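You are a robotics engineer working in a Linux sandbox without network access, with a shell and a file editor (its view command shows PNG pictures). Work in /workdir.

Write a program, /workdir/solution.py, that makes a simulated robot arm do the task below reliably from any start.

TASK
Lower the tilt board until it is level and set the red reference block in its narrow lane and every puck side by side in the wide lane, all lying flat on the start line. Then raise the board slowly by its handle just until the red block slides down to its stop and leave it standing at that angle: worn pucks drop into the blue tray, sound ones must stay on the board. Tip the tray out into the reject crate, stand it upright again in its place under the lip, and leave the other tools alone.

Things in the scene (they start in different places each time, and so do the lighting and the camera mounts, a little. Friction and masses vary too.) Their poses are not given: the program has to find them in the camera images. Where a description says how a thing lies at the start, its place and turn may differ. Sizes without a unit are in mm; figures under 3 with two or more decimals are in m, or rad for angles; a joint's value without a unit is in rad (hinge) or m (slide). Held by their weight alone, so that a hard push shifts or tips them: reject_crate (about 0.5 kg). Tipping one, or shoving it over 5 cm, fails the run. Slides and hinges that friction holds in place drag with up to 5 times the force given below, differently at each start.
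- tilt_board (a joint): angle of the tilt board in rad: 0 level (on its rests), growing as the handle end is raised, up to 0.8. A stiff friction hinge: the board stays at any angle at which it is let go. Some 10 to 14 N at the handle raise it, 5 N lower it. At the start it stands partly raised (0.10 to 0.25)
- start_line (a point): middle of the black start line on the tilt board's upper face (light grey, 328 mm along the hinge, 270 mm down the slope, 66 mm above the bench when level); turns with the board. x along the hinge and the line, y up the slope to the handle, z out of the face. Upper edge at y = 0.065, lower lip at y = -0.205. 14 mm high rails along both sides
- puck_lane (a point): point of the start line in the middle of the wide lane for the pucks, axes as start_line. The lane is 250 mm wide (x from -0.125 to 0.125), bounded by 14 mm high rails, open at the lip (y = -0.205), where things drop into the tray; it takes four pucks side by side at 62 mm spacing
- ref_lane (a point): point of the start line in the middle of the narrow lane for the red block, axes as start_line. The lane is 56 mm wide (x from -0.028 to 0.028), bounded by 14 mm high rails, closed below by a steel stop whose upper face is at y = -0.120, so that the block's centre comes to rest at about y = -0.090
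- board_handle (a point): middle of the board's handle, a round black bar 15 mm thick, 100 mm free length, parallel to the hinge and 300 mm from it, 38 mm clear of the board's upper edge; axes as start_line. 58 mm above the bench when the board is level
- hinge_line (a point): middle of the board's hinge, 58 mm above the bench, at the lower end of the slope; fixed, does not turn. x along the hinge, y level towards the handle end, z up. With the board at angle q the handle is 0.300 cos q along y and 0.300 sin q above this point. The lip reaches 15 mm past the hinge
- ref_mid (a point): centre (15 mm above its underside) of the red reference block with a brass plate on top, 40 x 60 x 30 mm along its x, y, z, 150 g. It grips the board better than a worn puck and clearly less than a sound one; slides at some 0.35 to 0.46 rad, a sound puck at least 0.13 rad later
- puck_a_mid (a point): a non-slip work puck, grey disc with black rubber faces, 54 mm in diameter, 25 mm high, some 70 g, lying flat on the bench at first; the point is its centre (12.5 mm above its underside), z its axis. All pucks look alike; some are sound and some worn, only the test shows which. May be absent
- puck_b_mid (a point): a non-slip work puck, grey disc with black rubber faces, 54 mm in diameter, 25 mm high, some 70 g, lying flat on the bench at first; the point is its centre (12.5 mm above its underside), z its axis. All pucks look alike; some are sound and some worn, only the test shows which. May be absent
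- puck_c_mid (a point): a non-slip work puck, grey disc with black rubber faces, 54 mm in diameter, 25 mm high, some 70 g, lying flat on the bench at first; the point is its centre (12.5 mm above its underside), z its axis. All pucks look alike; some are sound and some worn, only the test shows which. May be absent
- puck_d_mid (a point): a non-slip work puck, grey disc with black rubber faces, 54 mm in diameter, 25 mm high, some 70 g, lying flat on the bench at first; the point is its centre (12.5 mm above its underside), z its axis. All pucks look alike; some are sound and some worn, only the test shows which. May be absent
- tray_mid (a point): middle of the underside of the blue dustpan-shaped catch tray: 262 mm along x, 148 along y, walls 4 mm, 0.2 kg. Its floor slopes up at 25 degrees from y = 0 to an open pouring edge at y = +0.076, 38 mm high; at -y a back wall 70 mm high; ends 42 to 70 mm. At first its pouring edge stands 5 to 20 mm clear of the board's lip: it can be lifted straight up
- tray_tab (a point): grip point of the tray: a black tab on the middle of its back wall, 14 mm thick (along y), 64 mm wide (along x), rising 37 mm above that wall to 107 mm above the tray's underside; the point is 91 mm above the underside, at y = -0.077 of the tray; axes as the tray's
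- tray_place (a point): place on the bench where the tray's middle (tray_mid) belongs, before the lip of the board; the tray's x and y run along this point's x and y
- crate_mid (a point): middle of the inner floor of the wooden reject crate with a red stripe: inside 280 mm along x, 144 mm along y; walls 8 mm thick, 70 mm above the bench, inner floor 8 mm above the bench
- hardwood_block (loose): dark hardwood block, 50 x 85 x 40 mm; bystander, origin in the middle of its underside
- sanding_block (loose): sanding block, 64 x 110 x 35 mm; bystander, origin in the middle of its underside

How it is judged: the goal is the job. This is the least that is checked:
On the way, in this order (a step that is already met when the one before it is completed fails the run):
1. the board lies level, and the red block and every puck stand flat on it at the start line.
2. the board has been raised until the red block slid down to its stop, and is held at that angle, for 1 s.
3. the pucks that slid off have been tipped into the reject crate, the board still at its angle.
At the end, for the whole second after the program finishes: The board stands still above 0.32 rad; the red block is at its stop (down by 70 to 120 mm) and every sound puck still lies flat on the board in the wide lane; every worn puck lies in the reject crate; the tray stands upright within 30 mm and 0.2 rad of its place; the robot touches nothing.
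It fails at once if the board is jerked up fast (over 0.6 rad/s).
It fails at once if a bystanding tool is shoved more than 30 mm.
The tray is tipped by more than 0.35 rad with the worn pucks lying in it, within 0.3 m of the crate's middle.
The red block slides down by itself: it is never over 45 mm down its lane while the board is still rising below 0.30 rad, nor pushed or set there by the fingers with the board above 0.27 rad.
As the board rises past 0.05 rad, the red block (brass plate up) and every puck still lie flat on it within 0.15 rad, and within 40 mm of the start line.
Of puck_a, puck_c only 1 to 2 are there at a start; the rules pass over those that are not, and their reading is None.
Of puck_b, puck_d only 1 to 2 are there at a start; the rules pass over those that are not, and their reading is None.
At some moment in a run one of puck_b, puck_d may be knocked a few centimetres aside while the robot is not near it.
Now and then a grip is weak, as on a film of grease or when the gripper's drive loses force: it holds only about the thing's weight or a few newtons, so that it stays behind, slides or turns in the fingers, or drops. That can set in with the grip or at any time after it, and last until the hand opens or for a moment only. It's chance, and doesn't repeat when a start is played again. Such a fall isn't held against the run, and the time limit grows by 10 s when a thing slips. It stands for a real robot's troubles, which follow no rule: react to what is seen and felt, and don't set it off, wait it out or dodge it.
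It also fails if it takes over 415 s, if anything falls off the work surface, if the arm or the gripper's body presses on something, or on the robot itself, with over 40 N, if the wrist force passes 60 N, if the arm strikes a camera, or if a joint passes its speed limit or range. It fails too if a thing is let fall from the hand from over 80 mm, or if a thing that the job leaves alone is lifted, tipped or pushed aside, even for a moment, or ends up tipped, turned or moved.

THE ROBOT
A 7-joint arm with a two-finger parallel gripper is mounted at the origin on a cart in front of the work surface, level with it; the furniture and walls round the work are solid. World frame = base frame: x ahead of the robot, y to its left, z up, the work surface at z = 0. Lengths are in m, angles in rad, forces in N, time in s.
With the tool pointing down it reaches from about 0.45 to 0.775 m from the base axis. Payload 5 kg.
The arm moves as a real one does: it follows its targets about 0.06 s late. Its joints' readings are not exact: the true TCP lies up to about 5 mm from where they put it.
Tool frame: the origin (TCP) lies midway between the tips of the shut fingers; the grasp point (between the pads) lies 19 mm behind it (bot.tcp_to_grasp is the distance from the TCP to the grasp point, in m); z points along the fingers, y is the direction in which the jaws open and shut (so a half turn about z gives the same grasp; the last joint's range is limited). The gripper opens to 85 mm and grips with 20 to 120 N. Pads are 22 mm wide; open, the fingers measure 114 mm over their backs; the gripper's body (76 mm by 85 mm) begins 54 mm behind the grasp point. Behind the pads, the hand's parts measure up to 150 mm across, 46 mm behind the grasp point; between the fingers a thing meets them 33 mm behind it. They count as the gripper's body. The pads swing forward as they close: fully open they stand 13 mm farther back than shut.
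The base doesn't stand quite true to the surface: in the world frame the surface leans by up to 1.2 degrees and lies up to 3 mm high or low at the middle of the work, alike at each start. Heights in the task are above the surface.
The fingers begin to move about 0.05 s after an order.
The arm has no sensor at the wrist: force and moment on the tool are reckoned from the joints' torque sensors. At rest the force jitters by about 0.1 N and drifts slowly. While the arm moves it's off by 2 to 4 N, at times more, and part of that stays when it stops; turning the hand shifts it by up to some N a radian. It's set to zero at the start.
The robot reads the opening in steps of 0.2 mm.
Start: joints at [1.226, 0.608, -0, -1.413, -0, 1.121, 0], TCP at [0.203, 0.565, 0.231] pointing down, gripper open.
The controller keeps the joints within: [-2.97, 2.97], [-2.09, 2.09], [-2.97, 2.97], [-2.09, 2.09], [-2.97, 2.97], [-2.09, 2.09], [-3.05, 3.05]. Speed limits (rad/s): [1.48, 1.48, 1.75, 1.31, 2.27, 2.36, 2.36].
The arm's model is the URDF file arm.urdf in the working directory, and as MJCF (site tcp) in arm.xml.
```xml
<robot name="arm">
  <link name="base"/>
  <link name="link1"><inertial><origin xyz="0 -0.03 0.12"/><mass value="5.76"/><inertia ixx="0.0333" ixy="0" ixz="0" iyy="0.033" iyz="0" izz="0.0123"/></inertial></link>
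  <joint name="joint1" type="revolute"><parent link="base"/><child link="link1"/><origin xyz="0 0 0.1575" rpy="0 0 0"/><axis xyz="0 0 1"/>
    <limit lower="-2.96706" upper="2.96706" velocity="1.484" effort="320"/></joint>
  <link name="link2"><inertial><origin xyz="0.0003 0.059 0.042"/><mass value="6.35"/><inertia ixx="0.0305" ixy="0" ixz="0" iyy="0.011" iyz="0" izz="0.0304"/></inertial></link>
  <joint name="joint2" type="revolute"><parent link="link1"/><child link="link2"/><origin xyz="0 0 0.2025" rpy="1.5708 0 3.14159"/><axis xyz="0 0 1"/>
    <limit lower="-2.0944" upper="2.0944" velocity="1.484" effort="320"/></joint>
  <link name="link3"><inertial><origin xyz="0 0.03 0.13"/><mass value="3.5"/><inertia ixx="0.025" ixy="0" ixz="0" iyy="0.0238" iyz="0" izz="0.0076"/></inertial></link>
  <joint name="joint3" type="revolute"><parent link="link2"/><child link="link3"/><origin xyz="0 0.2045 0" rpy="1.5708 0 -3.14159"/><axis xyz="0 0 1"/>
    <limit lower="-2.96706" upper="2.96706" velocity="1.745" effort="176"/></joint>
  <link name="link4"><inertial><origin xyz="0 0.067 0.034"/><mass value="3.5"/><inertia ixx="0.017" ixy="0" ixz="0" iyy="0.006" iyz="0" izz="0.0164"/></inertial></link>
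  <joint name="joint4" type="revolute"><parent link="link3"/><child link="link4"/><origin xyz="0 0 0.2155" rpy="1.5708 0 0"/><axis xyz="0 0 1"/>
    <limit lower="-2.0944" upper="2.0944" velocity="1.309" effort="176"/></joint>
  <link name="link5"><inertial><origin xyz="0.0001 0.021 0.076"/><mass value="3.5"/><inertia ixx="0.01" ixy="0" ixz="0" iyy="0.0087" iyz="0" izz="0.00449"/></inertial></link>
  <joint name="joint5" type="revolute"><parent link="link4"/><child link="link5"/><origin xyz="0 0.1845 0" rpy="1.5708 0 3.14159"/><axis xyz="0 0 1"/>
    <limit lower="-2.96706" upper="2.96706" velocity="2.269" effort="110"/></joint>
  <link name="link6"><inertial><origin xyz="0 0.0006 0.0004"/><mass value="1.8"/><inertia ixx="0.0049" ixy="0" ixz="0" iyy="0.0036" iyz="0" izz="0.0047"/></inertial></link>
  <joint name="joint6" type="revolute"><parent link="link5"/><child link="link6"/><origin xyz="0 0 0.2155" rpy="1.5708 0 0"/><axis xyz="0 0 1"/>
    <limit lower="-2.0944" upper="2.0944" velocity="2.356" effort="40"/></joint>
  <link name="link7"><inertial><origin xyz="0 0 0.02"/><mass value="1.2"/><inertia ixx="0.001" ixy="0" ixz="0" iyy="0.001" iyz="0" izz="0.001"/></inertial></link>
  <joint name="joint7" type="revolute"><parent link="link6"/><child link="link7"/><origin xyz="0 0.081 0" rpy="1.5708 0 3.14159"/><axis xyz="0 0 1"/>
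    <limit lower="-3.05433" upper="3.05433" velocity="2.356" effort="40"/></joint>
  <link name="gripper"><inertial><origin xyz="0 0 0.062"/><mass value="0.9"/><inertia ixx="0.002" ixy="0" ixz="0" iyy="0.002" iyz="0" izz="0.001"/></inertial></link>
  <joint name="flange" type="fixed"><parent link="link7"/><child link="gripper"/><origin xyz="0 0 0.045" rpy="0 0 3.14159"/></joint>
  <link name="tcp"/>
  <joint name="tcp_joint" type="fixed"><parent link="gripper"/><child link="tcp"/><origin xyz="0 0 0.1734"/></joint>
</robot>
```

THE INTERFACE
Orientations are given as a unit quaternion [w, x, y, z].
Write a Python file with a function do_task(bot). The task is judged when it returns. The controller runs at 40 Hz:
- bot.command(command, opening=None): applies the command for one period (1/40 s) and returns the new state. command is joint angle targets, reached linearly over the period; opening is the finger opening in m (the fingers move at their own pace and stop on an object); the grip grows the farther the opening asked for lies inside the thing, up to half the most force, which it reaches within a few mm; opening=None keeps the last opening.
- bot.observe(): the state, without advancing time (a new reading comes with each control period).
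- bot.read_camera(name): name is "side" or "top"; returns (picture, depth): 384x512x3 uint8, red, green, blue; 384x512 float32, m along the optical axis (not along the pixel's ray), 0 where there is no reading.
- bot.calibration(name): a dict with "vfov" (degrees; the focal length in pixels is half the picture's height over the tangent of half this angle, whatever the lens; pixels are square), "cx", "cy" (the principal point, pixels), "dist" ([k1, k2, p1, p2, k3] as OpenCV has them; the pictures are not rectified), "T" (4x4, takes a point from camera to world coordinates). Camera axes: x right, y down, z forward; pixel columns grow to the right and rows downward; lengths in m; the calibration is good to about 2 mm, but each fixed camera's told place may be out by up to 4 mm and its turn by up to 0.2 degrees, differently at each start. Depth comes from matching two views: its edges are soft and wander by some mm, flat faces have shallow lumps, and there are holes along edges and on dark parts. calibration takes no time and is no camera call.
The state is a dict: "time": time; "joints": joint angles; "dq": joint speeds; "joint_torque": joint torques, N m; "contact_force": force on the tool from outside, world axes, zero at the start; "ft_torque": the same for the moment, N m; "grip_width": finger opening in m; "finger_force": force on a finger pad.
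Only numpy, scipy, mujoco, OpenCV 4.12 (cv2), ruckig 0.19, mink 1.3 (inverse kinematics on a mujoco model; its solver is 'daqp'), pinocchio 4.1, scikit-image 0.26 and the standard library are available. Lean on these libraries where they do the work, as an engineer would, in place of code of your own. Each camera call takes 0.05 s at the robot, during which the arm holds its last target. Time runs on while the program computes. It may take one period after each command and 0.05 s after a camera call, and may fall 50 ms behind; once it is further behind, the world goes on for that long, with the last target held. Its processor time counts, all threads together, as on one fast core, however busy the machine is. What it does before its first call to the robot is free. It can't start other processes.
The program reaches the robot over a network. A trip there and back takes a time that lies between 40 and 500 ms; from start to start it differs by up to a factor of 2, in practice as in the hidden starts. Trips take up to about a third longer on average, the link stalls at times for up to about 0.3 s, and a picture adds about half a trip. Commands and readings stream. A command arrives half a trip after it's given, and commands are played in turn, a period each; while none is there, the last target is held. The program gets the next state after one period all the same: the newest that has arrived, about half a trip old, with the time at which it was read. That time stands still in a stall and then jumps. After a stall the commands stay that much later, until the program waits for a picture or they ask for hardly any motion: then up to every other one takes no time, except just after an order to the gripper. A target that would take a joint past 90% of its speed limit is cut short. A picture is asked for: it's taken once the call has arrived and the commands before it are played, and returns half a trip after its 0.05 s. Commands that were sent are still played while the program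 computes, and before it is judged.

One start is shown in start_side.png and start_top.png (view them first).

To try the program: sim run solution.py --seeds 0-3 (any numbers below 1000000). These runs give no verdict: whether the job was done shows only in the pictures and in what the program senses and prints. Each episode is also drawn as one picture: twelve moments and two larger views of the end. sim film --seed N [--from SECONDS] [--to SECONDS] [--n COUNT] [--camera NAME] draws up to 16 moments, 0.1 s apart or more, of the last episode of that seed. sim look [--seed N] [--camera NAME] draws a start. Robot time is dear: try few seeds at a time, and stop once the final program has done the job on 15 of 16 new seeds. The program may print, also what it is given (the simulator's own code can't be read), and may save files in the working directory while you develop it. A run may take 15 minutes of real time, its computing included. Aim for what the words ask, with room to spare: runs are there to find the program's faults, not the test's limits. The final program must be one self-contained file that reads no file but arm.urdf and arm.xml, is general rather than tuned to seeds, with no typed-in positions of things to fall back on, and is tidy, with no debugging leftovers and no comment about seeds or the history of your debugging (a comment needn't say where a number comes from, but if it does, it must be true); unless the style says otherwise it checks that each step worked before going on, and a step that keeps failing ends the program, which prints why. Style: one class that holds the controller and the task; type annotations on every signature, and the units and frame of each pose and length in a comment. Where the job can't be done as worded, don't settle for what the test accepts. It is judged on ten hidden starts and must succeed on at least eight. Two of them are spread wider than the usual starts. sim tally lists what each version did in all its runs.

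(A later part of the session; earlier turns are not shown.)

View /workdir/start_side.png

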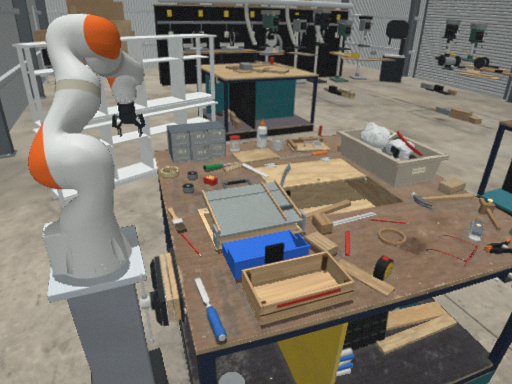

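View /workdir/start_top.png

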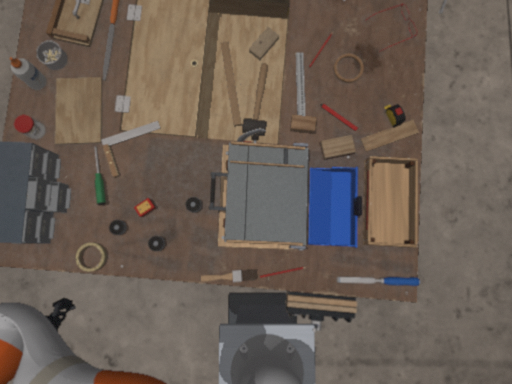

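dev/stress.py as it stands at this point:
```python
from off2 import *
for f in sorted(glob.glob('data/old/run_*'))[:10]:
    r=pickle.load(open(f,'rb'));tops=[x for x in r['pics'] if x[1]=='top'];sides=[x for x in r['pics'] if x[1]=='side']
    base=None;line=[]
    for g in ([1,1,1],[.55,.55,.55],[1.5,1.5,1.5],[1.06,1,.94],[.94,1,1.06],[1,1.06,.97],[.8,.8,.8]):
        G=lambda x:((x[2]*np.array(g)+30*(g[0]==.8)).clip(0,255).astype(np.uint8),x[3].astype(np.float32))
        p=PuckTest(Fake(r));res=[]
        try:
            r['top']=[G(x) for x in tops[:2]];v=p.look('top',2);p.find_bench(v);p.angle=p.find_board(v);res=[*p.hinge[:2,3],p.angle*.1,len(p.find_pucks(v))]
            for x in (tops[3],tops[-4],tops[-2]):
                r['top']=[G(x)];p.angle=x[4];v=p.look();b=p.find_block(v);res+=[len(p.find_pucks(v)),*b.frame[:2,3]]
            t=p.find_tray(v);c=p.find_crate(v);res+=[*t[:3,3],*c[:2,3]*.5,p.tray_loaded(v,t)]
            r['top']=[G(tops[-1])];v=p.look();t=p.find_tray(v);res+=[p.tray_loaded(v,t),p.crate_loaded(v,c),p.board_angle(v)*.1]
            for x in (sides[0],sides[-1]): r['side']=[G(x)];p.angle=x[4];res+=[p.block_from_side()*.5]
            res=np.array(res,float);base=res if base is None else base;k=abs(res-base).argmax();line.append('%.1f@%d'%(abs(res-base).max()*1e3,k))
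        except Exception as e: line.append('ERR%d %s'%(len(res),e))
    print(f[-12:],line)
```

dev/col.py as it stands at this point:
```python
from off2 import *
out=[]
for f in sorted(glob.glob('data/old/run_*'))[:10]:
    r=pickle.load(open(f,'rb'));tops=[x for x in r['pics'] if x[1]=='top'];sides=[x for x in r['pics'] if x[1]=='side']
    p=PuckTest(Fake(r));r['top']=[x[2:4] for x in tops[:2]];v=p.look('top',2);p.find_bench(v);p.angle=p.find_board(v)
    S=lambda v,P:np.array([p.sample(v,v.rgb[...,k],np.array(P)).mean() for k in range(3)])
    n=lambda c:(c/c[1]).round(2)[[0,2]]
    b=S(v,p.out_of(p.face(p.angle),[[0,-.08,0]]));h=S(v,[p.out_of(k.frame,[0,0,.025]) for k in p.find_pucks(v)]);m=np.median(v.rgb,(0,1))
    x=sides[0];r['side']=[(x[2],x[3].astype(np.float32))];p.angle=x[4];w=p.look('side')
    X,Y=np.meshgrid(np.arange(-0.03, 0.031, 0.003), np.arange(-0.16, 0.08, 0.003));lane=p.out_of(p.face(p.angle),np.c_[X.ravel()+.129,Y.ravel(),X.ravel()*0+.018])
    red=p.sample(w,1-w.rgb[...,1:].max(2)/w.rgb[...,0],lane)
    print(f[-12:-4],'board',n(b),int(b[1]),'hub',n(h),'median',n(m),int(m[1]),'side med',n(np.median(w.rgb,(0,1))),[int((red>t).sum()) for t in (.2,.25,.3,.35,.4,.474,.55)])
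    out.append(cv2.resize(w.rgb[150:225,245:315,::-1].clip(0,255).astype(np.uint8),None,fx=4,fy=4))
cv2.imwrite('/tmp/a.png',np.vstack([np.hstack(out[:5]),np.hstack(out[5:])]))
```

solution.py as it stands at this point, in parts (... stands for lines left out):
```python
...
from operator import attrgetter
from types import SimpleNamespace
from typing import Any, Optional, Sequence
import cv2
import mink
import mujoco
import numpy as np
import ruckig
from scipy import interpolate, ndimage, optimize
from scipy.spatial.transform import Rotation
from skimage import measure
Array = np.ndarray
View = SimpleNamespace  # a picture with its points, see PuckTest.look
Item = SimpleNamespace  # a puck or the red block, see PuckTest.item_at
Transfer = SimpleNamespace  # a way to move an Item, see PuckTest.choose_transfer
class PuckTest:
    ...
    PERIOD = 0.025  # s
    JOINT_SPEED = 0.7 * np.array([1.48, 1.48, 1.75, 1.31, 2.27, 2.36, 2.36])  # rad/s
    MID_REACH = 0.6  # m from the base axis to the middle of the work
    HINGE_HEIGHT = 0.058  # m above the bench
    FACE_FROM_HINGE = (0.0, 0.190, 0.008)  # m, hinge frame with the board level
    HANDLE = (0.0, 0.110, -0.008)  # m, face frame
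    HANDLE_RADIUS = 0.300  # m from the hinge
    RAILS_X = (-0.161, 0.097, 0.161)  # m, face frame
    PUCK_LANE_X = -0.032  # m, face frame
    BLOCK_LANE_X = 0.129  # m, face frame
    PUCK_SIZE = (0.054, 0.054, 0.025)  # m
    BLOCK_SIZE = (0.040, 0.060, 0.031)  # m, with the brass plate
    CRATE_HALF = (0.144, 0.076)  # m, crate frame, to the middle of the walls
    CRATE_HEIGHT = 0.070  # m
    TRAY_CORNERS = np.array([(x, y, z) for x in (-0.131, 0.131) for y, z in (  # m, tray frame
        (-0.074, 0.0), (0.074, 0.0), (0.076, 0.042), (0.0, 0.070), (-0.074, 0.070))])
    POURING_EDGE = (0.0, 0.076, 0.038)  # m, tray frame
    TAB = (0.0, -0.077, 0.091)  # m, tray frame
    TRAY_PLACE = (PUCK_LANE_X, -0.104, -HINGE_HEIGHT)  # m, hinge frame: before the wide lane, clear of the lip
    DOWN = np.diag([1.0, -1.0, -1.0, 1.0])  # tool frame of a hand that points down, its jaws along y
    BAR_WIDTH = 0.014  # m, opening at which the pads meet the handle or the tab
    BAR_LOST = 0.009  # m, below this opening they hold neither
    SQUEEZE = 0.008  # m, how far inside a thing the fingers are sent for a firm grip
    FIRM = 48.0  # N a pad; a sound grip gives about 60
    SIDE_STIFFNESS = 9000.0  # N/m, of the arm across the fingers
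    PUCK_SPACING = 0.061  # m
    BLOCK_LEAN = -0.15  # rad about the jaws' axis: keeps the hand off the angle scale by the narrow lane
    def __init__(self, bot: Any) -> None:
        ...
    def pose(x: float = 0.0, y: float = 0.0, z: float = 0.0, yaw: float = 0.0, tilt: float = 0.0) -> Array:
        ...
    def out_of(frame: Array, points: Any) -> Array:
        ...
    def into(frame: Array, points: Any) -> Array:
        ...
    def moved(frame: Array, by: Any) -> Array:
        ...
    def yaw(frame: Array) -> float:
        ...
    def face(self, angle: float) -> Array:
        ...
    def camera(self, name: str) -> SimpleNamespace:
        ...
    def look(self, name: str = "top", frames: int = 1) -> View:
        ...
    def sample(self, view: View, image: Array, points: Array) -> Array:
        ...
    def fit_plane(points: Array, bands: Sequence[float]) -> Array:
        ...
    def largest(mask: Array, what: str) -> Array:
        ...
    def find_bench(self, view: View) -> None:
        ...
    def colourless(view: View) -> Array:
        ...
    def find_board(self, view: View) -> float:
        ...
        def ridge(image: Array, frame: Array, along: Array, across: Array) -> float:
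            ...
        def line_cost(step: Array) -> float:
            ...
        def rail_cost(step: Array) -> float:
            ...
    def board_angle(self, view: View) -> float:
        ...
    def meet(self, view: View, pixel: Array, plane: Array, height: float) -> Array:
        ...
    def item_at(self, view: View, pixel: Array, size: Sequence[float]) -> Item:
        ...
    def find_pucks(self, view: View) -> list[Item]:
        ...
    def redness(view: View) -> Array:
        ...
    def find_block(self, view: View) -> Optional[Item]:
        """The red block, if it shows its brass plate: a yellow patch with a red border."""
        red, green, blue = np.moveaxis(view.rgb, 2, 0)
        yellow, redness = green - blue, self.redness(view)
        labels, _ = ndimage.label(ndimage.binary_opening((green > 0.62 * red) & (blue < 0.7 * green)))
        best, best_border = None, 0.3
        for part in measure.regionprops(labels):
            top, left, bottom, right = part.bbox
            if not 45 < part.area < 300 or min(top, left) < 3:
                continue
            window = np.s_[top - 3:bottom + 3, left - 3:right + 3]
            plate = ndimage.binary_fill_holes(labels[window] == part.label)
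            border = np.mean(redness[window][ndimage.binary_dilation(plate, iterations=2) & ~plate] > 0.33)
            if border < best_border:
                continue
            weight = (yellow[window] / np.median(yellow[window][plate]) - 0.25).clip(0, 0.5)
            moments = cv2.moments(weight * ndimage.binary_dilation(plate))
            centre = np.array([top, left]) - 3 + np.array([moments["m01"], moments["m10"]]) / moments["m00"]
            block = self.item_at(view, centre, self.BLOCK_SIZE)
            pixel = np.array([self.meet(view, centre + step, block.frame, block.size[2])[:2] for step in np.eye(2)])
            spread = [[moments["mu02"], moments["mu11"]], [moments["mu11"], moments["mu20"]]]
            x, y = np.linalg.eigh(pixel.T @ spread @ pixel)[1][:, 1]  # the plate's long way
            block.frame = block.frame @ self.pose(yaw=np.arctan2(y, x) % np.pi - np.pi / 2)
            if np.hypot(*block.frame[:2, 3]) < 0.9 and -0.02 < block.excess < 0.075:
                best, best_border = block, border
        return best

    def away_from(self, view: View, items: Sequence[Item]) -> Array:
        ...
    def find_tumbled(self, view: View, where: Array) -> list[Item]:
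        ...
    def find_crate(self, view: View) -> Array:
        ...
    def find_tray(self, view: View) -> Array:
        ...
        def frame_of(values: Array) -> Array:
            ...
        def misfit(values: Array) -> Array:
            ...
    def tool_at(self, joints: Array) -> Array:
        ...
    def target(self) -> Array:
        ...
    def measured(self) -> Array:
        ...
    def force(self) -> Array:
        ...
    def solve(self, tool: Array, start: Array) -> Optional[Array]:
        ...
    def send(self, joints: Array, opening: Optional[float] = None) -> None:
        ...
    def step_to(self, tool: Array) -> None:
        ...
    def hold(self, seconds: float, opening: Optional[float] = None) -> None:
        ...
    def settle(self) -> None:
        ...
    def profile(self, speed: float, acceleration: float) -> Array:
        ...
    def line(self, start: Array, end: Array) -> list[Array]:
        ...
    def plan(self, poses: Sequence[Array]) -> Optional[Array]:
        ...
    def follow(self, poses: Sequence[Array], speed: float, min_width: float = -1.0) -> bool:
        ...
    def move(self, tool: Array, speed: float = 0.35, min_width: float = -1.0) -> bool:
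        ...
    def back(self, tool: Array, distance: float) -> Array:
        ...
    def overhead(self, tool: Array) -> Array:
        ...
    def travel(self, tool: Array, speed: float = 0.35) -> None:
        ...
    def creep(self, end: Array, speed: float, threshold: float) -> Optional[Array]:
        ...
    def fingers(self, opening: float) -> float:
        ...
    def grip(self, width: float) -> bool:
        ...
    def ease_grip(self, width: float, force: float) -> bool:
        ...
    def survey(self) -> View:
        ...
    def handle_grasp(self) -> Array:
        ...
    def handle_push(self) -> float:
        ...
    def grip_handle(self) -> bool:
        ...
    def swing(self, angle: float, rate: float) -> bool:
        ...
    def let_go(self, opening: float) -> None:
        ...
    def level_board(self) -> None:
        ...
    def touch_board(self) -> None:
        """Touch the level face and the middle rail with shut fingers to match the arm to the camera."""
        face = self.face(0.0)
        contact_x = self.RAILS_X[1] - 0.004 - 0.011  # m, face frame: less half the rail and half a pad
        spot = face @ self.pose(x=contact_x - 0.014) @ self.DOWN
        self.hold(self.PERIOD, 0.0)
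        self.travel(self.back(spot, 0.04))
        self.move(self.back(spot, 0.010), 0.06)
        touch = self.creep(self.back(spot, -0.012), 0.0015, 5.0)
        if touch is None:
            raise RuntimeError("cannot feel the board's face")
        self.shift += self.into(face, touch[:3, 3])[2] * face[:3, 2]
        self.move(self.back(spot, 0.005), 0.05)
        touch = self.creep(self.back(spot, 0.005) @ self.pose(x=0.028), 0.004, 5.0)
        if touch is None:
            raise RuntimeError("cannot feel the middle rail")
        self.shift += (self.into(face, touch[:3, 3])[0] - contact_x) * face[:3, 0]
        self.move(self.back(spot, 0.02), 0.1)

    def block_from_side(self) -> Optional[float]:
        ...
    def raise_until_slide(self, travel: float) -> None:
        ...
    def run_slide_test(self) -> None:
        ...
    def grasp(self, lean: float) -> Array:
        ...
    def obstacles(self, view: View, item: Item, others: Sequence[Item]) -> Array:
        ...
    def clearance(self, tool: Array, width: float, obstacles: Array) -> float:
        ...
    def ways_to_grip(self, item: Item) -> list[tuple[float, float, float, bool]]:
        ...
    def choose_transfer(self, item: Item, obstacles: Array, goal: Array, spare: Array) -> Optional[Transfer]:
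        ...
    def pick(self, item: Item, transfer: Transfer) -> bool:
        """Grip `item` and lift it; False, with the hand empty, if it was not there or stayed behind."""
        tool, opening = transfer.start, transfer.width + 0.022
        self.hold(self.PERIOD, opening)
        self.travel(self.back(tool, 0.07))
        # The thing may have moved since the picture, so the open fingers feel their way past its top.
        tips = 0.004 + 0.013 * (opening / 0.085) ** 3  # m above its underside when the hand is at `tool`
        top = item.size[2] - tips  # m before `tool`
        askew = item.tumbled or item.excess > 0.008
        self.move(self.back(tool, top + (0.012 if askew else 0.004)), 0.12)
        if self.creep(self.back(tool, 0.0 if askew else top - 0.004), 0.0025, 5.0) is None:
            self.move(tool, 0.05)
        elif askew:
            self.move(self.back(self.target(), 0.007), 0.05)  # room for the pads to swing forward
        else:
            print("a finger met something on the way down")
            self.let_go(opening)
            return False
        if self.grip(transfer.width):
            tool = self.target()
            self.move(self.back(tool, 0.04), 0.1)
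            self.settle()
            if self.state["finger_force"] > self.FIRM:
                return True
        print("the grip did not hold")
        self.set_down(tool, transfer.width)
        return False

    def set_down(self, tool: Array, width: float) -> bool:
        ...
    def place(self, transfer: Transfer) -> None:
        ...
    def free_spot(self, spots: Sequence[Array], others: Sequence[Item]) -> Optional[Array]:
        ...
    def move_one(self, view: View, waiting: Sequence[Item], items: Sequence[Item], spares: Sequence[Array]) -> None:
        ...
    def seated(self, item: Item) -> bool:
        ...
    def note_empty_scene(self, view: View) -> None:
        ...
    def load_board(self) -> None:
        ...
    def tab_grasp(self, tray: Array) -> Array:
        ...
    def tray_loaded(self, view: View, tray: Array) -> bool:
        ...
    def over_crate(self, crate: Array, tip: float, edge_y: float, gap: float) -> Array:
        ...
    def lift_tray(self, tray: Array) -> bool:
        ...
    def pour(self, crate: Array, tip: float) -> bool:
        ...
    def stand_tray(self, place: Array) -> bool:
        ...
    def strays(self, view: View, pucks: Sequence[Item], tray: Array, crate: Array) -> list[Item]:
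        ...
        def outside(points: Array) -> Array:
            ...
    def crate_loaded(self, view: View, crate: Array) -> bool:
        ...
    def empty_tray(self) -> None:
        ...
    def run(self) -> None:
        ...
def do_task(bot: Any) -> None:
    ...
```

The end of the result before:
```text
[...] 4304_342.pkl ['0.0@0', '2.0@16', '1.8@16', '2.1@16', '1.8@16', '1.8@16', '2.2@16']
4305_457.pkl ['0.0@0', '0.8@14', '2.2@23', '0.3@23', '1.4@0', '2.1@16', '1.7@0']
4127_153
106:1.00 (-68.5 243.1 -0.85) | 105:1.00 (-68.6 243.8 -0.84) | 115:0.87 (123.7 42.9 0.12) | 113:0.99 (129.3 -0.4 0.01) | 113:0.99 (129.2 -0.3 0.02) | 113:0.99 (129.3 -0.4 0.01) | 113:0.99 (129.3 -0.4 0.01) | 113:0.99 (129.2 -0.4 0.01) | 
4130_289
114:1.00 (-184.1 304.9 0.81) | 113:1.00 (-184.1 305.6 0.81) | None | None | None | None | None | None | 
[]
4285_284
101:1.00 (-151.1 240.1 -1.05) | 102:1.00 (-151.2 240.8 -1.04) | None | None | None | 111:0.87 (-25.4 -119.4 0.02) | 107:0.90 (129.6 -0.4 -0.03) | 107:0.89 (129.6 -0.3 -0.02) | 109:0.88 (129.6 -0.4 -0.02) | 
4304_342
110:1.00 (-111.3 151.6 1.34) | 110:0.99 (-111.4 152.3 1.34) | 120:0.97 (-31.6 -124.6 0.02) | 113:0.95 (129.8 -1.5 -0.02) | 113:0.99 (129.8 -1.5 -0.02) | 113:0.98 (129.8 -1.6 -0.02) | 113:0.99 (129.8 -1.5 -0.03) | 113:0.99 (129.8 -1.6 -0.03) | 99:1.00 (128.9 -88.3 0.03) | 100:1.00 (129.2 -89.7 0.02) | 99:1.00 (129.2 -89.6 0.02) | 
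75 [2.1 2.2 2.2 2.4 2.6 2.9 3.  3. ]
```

```bash
cd /workdir; sed -i 's/(blue < 0.7 \* green)/(blue < 0.76 * green)/; s/0.0025, 5.0)/0.0025, 6.0)/; s/0.0015, 5.0)/0.0015, 6.0)/; s/0.004, 5.0)/0.004, 6.0)/' solution.py; grep -n "creep(" solution.py; python3 dev/stress.py; awk 'length>120' solution.py; python3 dev/kin.py 4; md5sum solution.py; time sim run solution.py --seeds 100-107
```

```text
560:    def creep(self, end: Array, speed: float, threshold: float) -> Optional[Array]:
695:                      and self.creep(self.back(self.target(), -0.013), 0.0012, 8.0) is not None)
712:        touch = self.creep(self.back(spot, -0.012), 0.0015, 6.0)
717:        touch = self.creep(self.back(spot, 0.005) @ self.pose(x=0.028), 0.004, 6.0)
869:        if self.creep(self.back(tool, 0.0 if askew else top - 0.004), 0.0025, 6.0) is None:
4004_286.pkl ['0.0@0', '0.4@16', '2.1@16', '0.7@16', '1.7@0', '0.4@16', '1.1@22']
4030_420.pkl ['0.0@0', '0.1@14', '1.7@23', '0.3@1', '0.5@11', '0.6@11', '0.6@23']
4040_345.pkl ['0.0@0', '0.3@14', '0.9@22', '1.9@16', '0.4@1', '0.2@0', '1.7@16']
4127_153.pkl ['0.0@0', '2.7@13', '0.6@23', '0.5@16', '0.5@14', '0.4@14', '3000.0@10']
4130_289.pkl ['0.0@0', '0.2@14', '1.1@22', '0.3@14', '1.0@0', '0.5@16', '0.7@23']
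4164_319.pkl ['0.0@0', '0.1@14', '2.0@23', '0.5@16', '0.6@22', '0.6@22', '0.8@22']
4285_284.pkl ['0.0@0', '0.1@8', '0.6@23', '0.7@16', '0.3@9', '0.7@16', '1.1@23']
4286_357.pkl ['0.0@0', '0.5@14', '0.6@23', '0.3@23', '0.3@16', '0.3@14', '0.9@23']
4304_342.pkl ['0.0@0', '2.0@16', '1.8@16', '2.1@16', '1.8@16', '1.8@16', '2.2@16']
4305_457.pkl ['0.0@0', '0.8@14', '2.2@23', '0.3@23', '1.4@0', '2.1@16', '1.7@0']
ok [0.61 0.2 ] 0.05
ok [0.66 0.21] 0.05
ok [0.6  0.17] 0.02
ok [0.68 0.17] 0.02
cd3fea470492da050cec8a38dbc1a372  solution.py
seed 100: ran (229.7 s, 0.75 s of it while the program computed)
  peaks (forces smoothed over 0.04 s; joint_speed as a share of its limit): {'wrist_N': 24.32, 'joint_speed': 0.65}
  printed:
    the grip feels weak (23 N)
    board at 0.475 rad, red block 89 mm down its lane
    2 of 4 pucks stayed on the board
    done
seed 101: ran (246.73 s, 0.78 s of it while the program computed)
  peaks (forces smoothed over 0.04 s; joint_speed as a share of its limit): {'wrist_N': 34.24, 'joint_speed': 0.63}
  printed:
    board at 0.451 rad, red block 91 mm down its lane
    2 of 4 pucks stayed on the board
    done
seed 102: ran (184.16 s, 0.59 s of it while the program computed)
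  peaks (forces smoothed over 0.04 s; joint_speed as a share of its limit): {'wrist_N': 27.17, 'joint_speed': 0.58}
  printed:
    board at 0.405 rad, red block 90 mm down its lane
    1 of 2 pucks stayed on the board
    done
seed 103: ran (191.49 s, 0.69 s of it while the program computed)
  peaks (forces smoothed over 0.04 s; joint_speed as a share of its limit): {'wrist_N': 34.7, 'joint_speed': 0.57}
  printed:
    board at 0.378 rad, red block 89 mm down its lane
    1 of 2 pucks stayed on the board
    done
seed 104: ran (204.15 s, 0.68 s of it while the program computed)
  peaks (forces smoothed over 0.04 s; joint_speed as a share of its limit): {'wrist_N': 25.1, 'joint_speed': 0.59}
  printed:
    board at 0.372 rad, red block 90 mm down its lane
    1 of 2 pucks stayed on the board
    done
seed 105: ran (212.97 s, 0.66 s of it while the program computed)
  peaks (forces smoothed over 0.04 s; joint_speed as a share of its limit): {'wrist_N': 29.16, 'joint_speed': 0.63}
  printed:
    board at 0.438 rad, red block 90 mm down its lane
    2 of 3 pucks stayed on the board
    done
seed 106: ran (210.41 s, 0.71 s of it while the program computed)
  peaks (forces smoothed over 0.04 s; joint_speed as a share of its limit): {'wrist_N': 29.57, 'joint_speed': 0.61}
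  printed:
    board at 0.408 rad, red block 90 mm down its lane
    the grip feels weak (7 N)
    1 of 3 pucks stayed on the board
    done
seed 107: ran (213.95 s, 0.67 s of it while the program computed)
  peaks (forces smoothed over 0.04 s; joint_speed as a share of its limit): {'wrist_N': 29.85, 'joint_speed': 0.58}
  printed:
    board at 0.439 rad, red block 90 mm down its lane
    2 of 3 pucks stayed on the board
    done
seed 100 drawn, picture: /workdir/pics/film_45_100.png
seed 101 drawn, picture: /workdir/pics/film_45_101.png
seed 102 drawn, picture: /workdir/pics/film_45_102.png
seed 103 drawn, picture: /workdir/pics/film_45_103.png
seed 104 drawn, picture: /workdir/pics/film_45_104.png
seed 105 drawn, picture: /workdir/pics/film_45_105.png
seed 106 drawn, picture: /workdir/pics/film_45_106.png
seed 107 drawn, picture: /workdir/pics/film_45_107.png
8 run

real	20m48.591s
user	0m0.063s
sys	0m0.025s
```

```bash
cd /workdir; cat > dev/ends.py <<'E'
import cv2,sys,numpy as np
t=[]
for f in sys.argv[1:]:
    im=cv2.imread(f);a=im[675+140:675+330,190:520];b=im[675+170:675+360,810:1050]
    x=cv2.resize(np.hstack([a,b]),None,fx=1.6,fy=1.6,interpolation=cv2.INTER_CUBIC);cv2.putText(x,f.split('_')[-1][:-4],(5,22),0,.8,(255,255,255),2);t.append(x)
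cv2.imwrite('/tmp/a.png',np.vstack([np.hstack(t[i:i+2]) for i in range(0,len(t),2)]))
E
python3 dev/ends.py pics/film_45_10*.png
```

View /tmp/a.png

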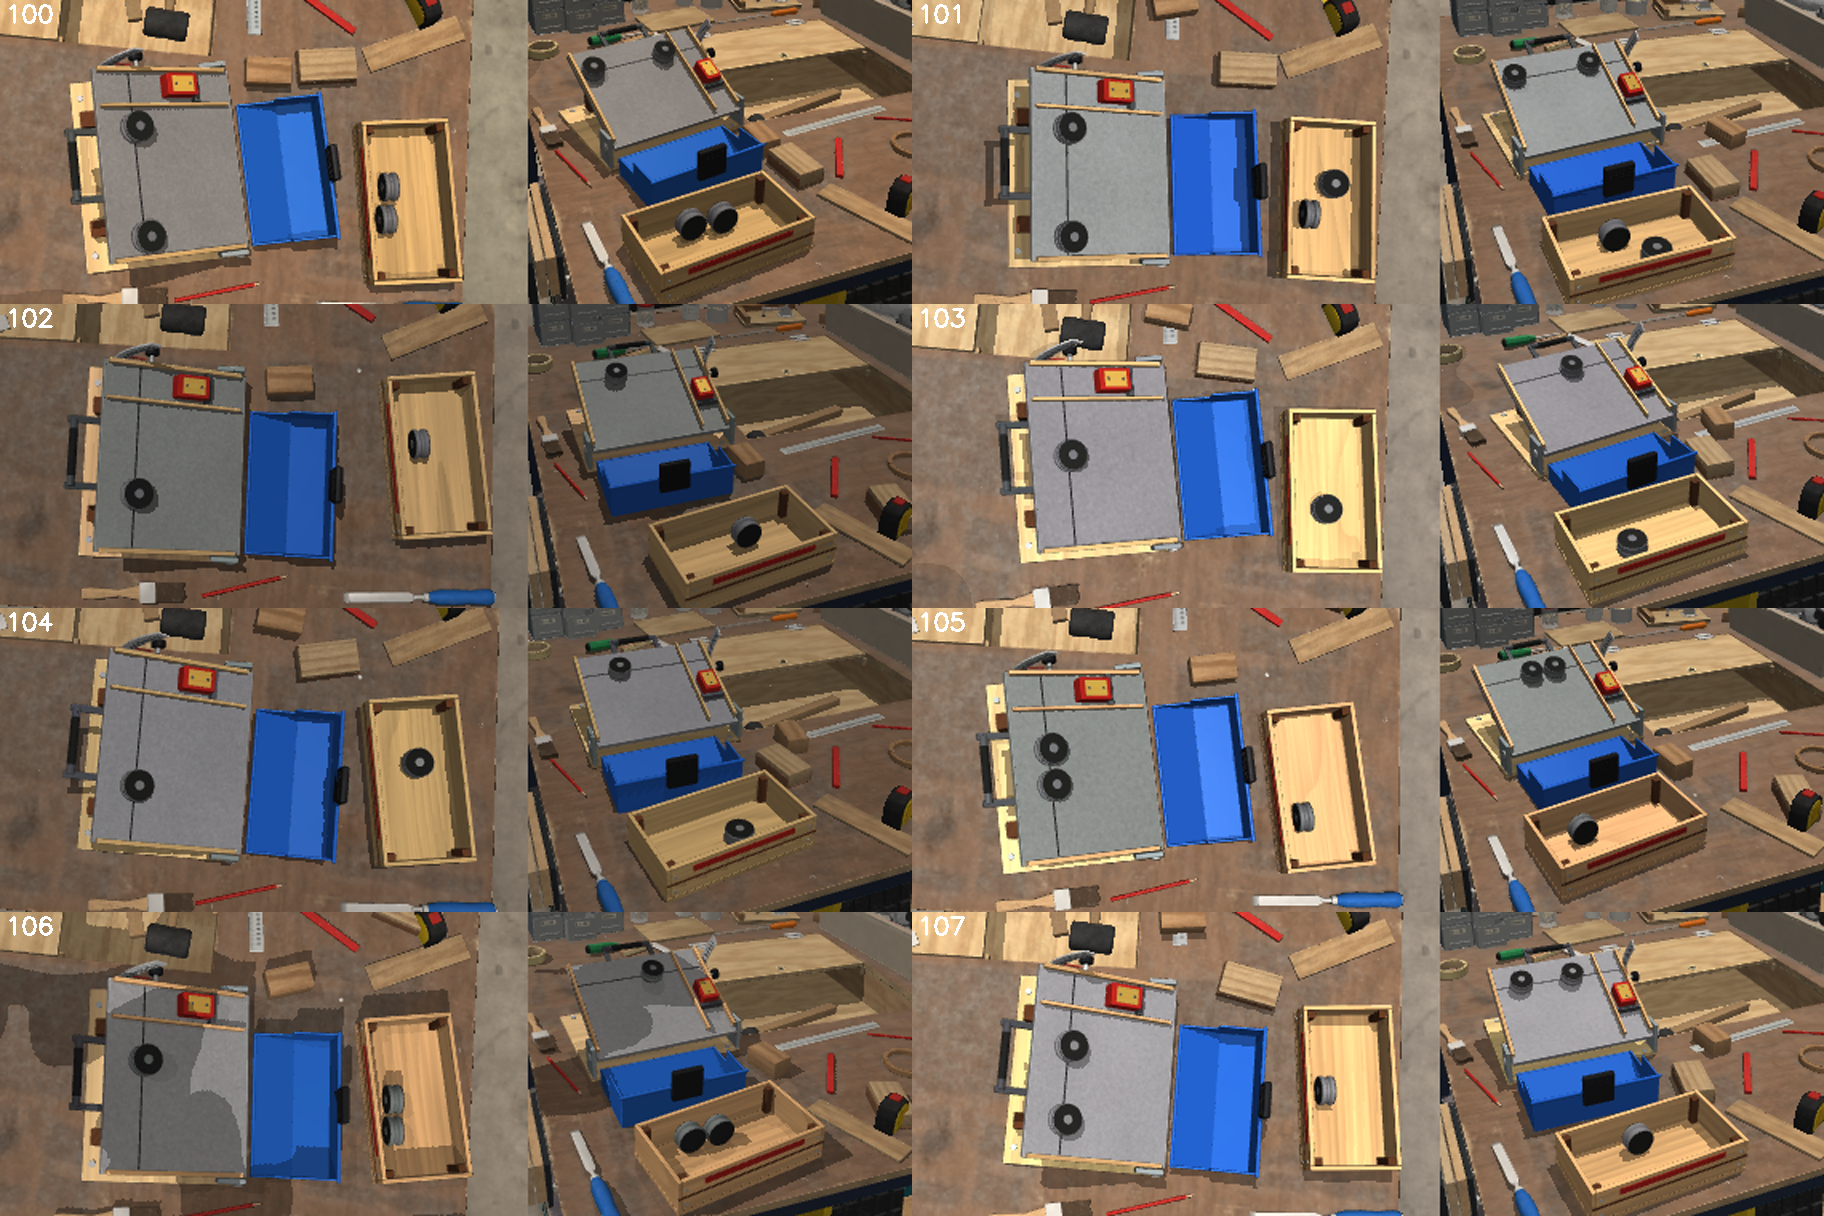

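```bash
cd /workdir; time sim run solution.py --seeds 108-115; python3 dev/ends.py $(ls -t pics/film_*_1[01][0-9].png | head -8 | sort -t_ -k3); md5sum solution.py; sim tally solution.py
```

View /tmp/a.png

```text
seed 108: ran (225.19 s, 0.81 s of it while the program computed)
  peaks (forces smoothed over 0.04 s; joint_speed as a share of its limit): {'wrist_N': 26.42, 'joint_speed': 0.53}
  printed:
    board at 0.412 rad, red block 89 mm down its lane
    2 of 4 pucks stayed on the board
    done
seed 109: ran (223.52 s, 0.77 s of it while the program computed)
  peaks (forces smoothed over 0.04 s; joint_speed as a share of its limit): {'wrist_N': 27.04, 'joint_speed': 0.52}
  printed:
    board at 0.380 rad, red block 90 mm down its lane
    2 of 3 pucks stayed on the board
    done
seed 110: ran (205.51 s, 0.78 s of it while the program computed)
  peaks (forces smoothed over 0.04 s; joint_speed as a share of its limit): {'wrist_N': 28.11, 'joint_speed': 0.53}
  printed:
    board at 0.392 rad, red block 91 mm down its lane
    2 of 3 pucks stayed on the board
    done
seed 111: ran (234.37 s, 0.8 s of it while the program computed)
  peaks (forces smoothed over 0.04 s; joint_speed as a share of its limit): {'wrist_N': 34.2, 'joint_speed': 0.68}
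  printed:
    board at 0.376 rad, red block 91 mm down its lane
    2 of 3 pucks stayed on the board
    done
seed 112: ran (188.42 s, 0.65 s of it while the program computed)
  peaks (forces smoothed over 0.04 s; joint_speed as a share of its limit): {'wrist_N': 26.2, 'joint_speed': 0.67}
  printed:
    board at 0.426 rad, red block 89 mm down its lane
    1 of 2 pucks stayed on the board
    done
seed 113: ran (182.91 s, 0.7 s of it while the program computed)
  peaks (forces smoothed over 0.04 s; joint_speed as a share of its limit): {'wrist_N': 25.04, 'joint_speed': 0.6}
  printed:
    the grip feels weak (12 N)
    board at 0.423 rad, red block 88 mm down its lane
    1 of 2 pucks stayed on the board
    done
seed 114: ran (227.08 s, 1.0 s of it while the program computed)
  peaks (forces smoothed over 0.04 s; joint_speed as a share of its limit): {'wrist_N': 23.69, 'joint_speed': 0.59}
  printed:
    the grip feels weak (2 N)
    board at 0.421 rad, red block 90 mm down its lane
    2 of 4 pucks stayed on the board
    done
seed 115: ran (208.29 s, 0.76 s of it while the program computed)
  peaks (forces smoothed over 0.04 s; joint_speed as a share of its limit): {'wrist_N': 26.74, 'joint_speed': 0.52}
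  printed:
    board at 0.465 rad, red block 90 mm down its lane
    1 of 2 pucks stayed on the board
    done
seed 108 drawn, picture: /workdir/pics/film_53_108.png
seed 109 drawn, picture: /workdir/pics/film_53_109.png
seed 110 drawn, picture: /workdir/pics/film_53_110.png
seed 111 drawn, picture: /workdir/pics/film_53_111.png
seed 112 drawn, picture: /workdir/pics/film_53_112.png
seed 113 drawn, picture: /workdir/pics/film_53_113.png
seed 114 drawn, picture: /workdir/pics/film_53_114.png
seed 115 drawn, picture: /workdir/pics/film_53_115.png
8 run
cd3fea470492da050cec8a38dbc1a372  solution.py
version 1, dev/cap.py: 8 runs, on seeds 0-7; peak wrist force 0 N, highest fall 0 mm, largest shift of a thing to be left alone 0 mm
version 2, dev/run_e1.py: 2 runs, on seeds 0-1; peak wrist force 57 N, highest fall 0 mm, largest shift of a thing to be left alone 0 mm
version 3, dev/run_log.py: 1 runs, on seeds 1; peak wrist force 25 N, highest fall 13 mm, largest shift of a thing to be left alone 0 mm
version 4, dev/run_log.py: 2 runs, on seeds 1-2; peak wrist force 26 N, highest fall 68 mm, largest shift of a thing to be left alone 0 mm
version 5, dev/run_log.py: 8 runs, on seeds 3-10; peak wrist force 31 N, highest fall 60 mm, largest shift of a thing to be left alone 1 mm
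version 6, dev/run_inj.py: 4 runs, on seeds 1,7,9-10; peak wrist force 62 N, highest fall 1 mm, largest shift of a thing to be left alone 1 mm
version 7, dev/run_inj.py: 4 runs, on seeds 1,7,9-10; peak wrist force 63 N, highest fall 824 mm, largest shift of a thing to be left alone 3 mm
version 8, dev/run_inj.py: 4 runs, on seeds 2-3,6-7; peak wrist force 62 N, highest fall 573 mm, largest shift of a thing to be left alone 0 mm
version 9, dev/run_inj.py: 4 runs, on seeds 2-4,6; peak wrist force 27 N, highest fall 74 mm, largest shift of a thing to be left alone 0 mm
version 10, solution.py as it stands: 16 runs, on seeds 100-115; peak wrist force 35 N, highest fall 63 mm, largest shift of a thing to be left alone 0 mm

real	16m0.462s
user	0m0.045s
sys	0m0.008s
```

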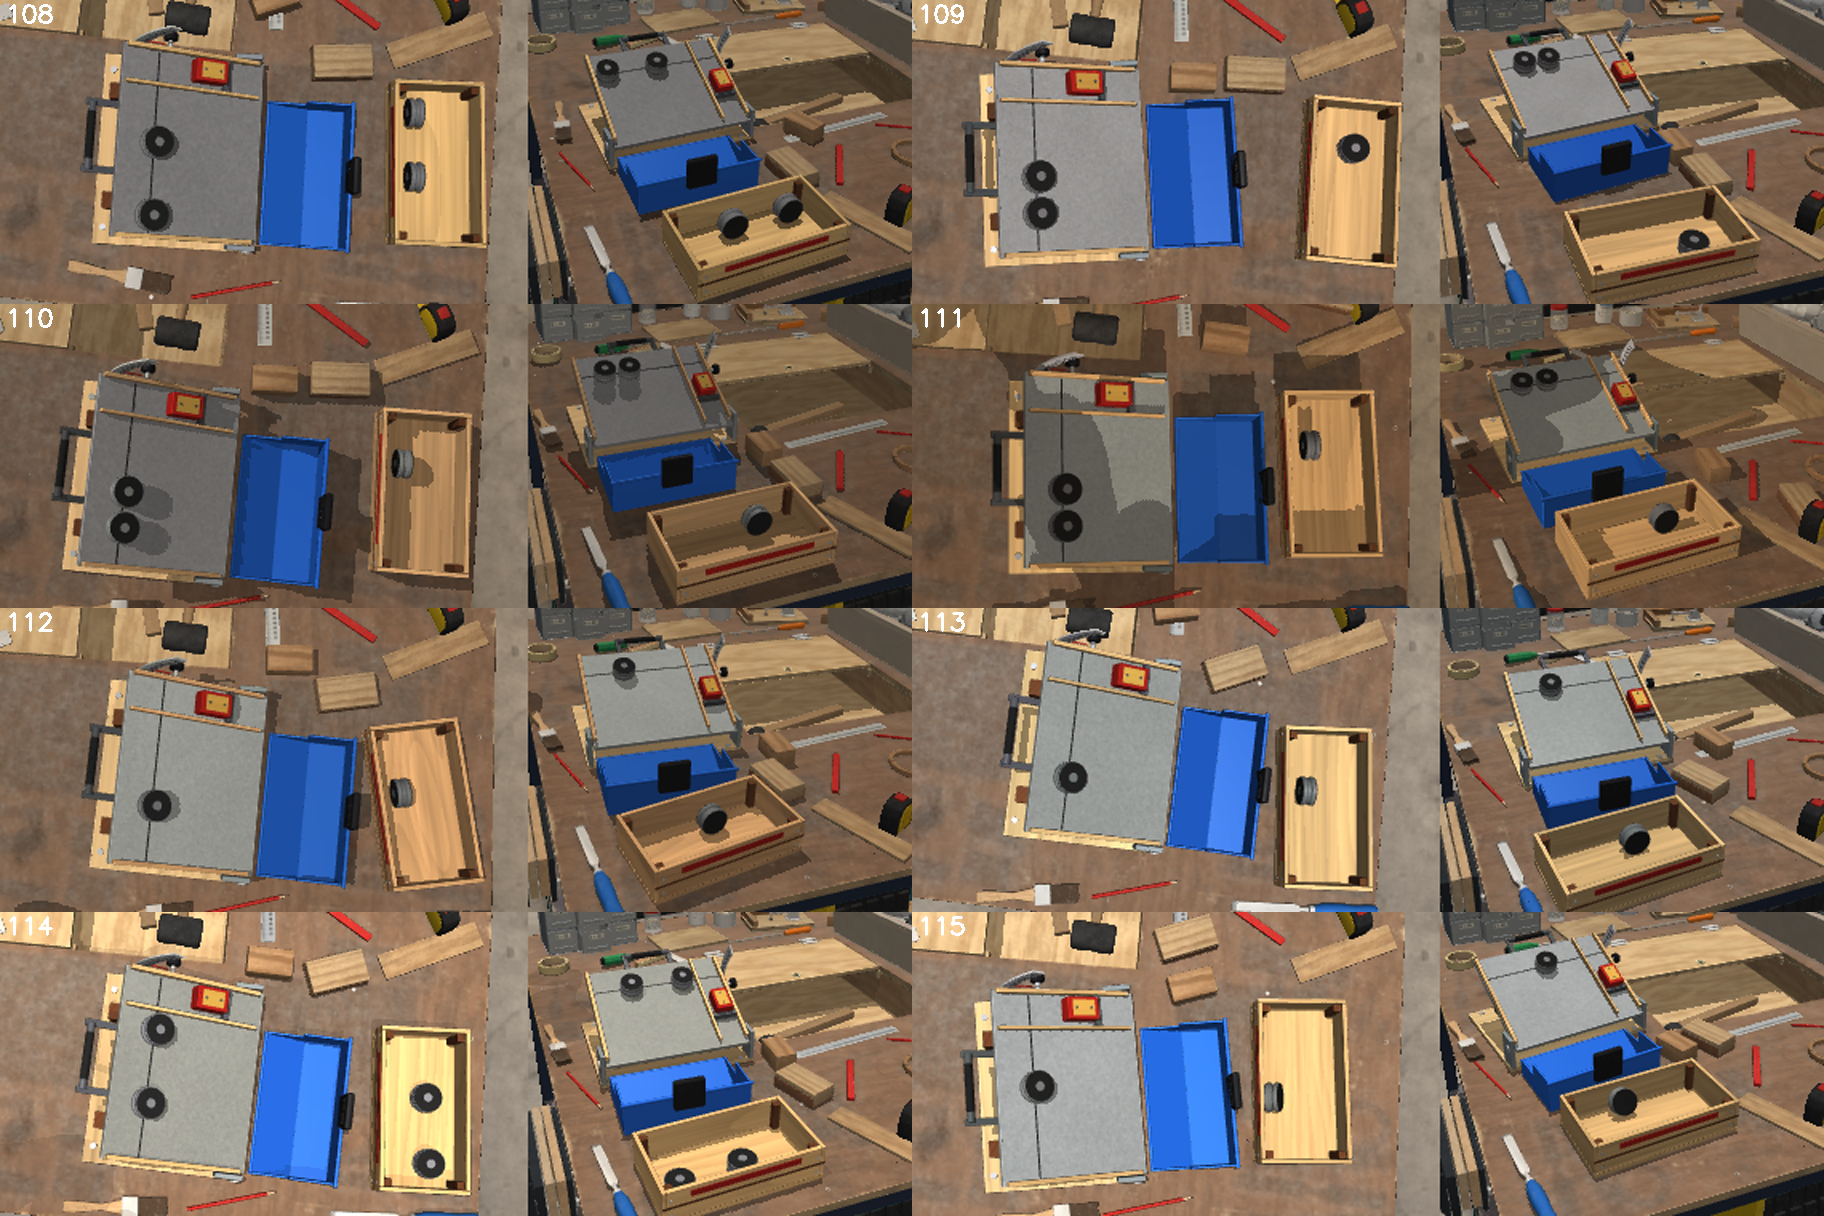

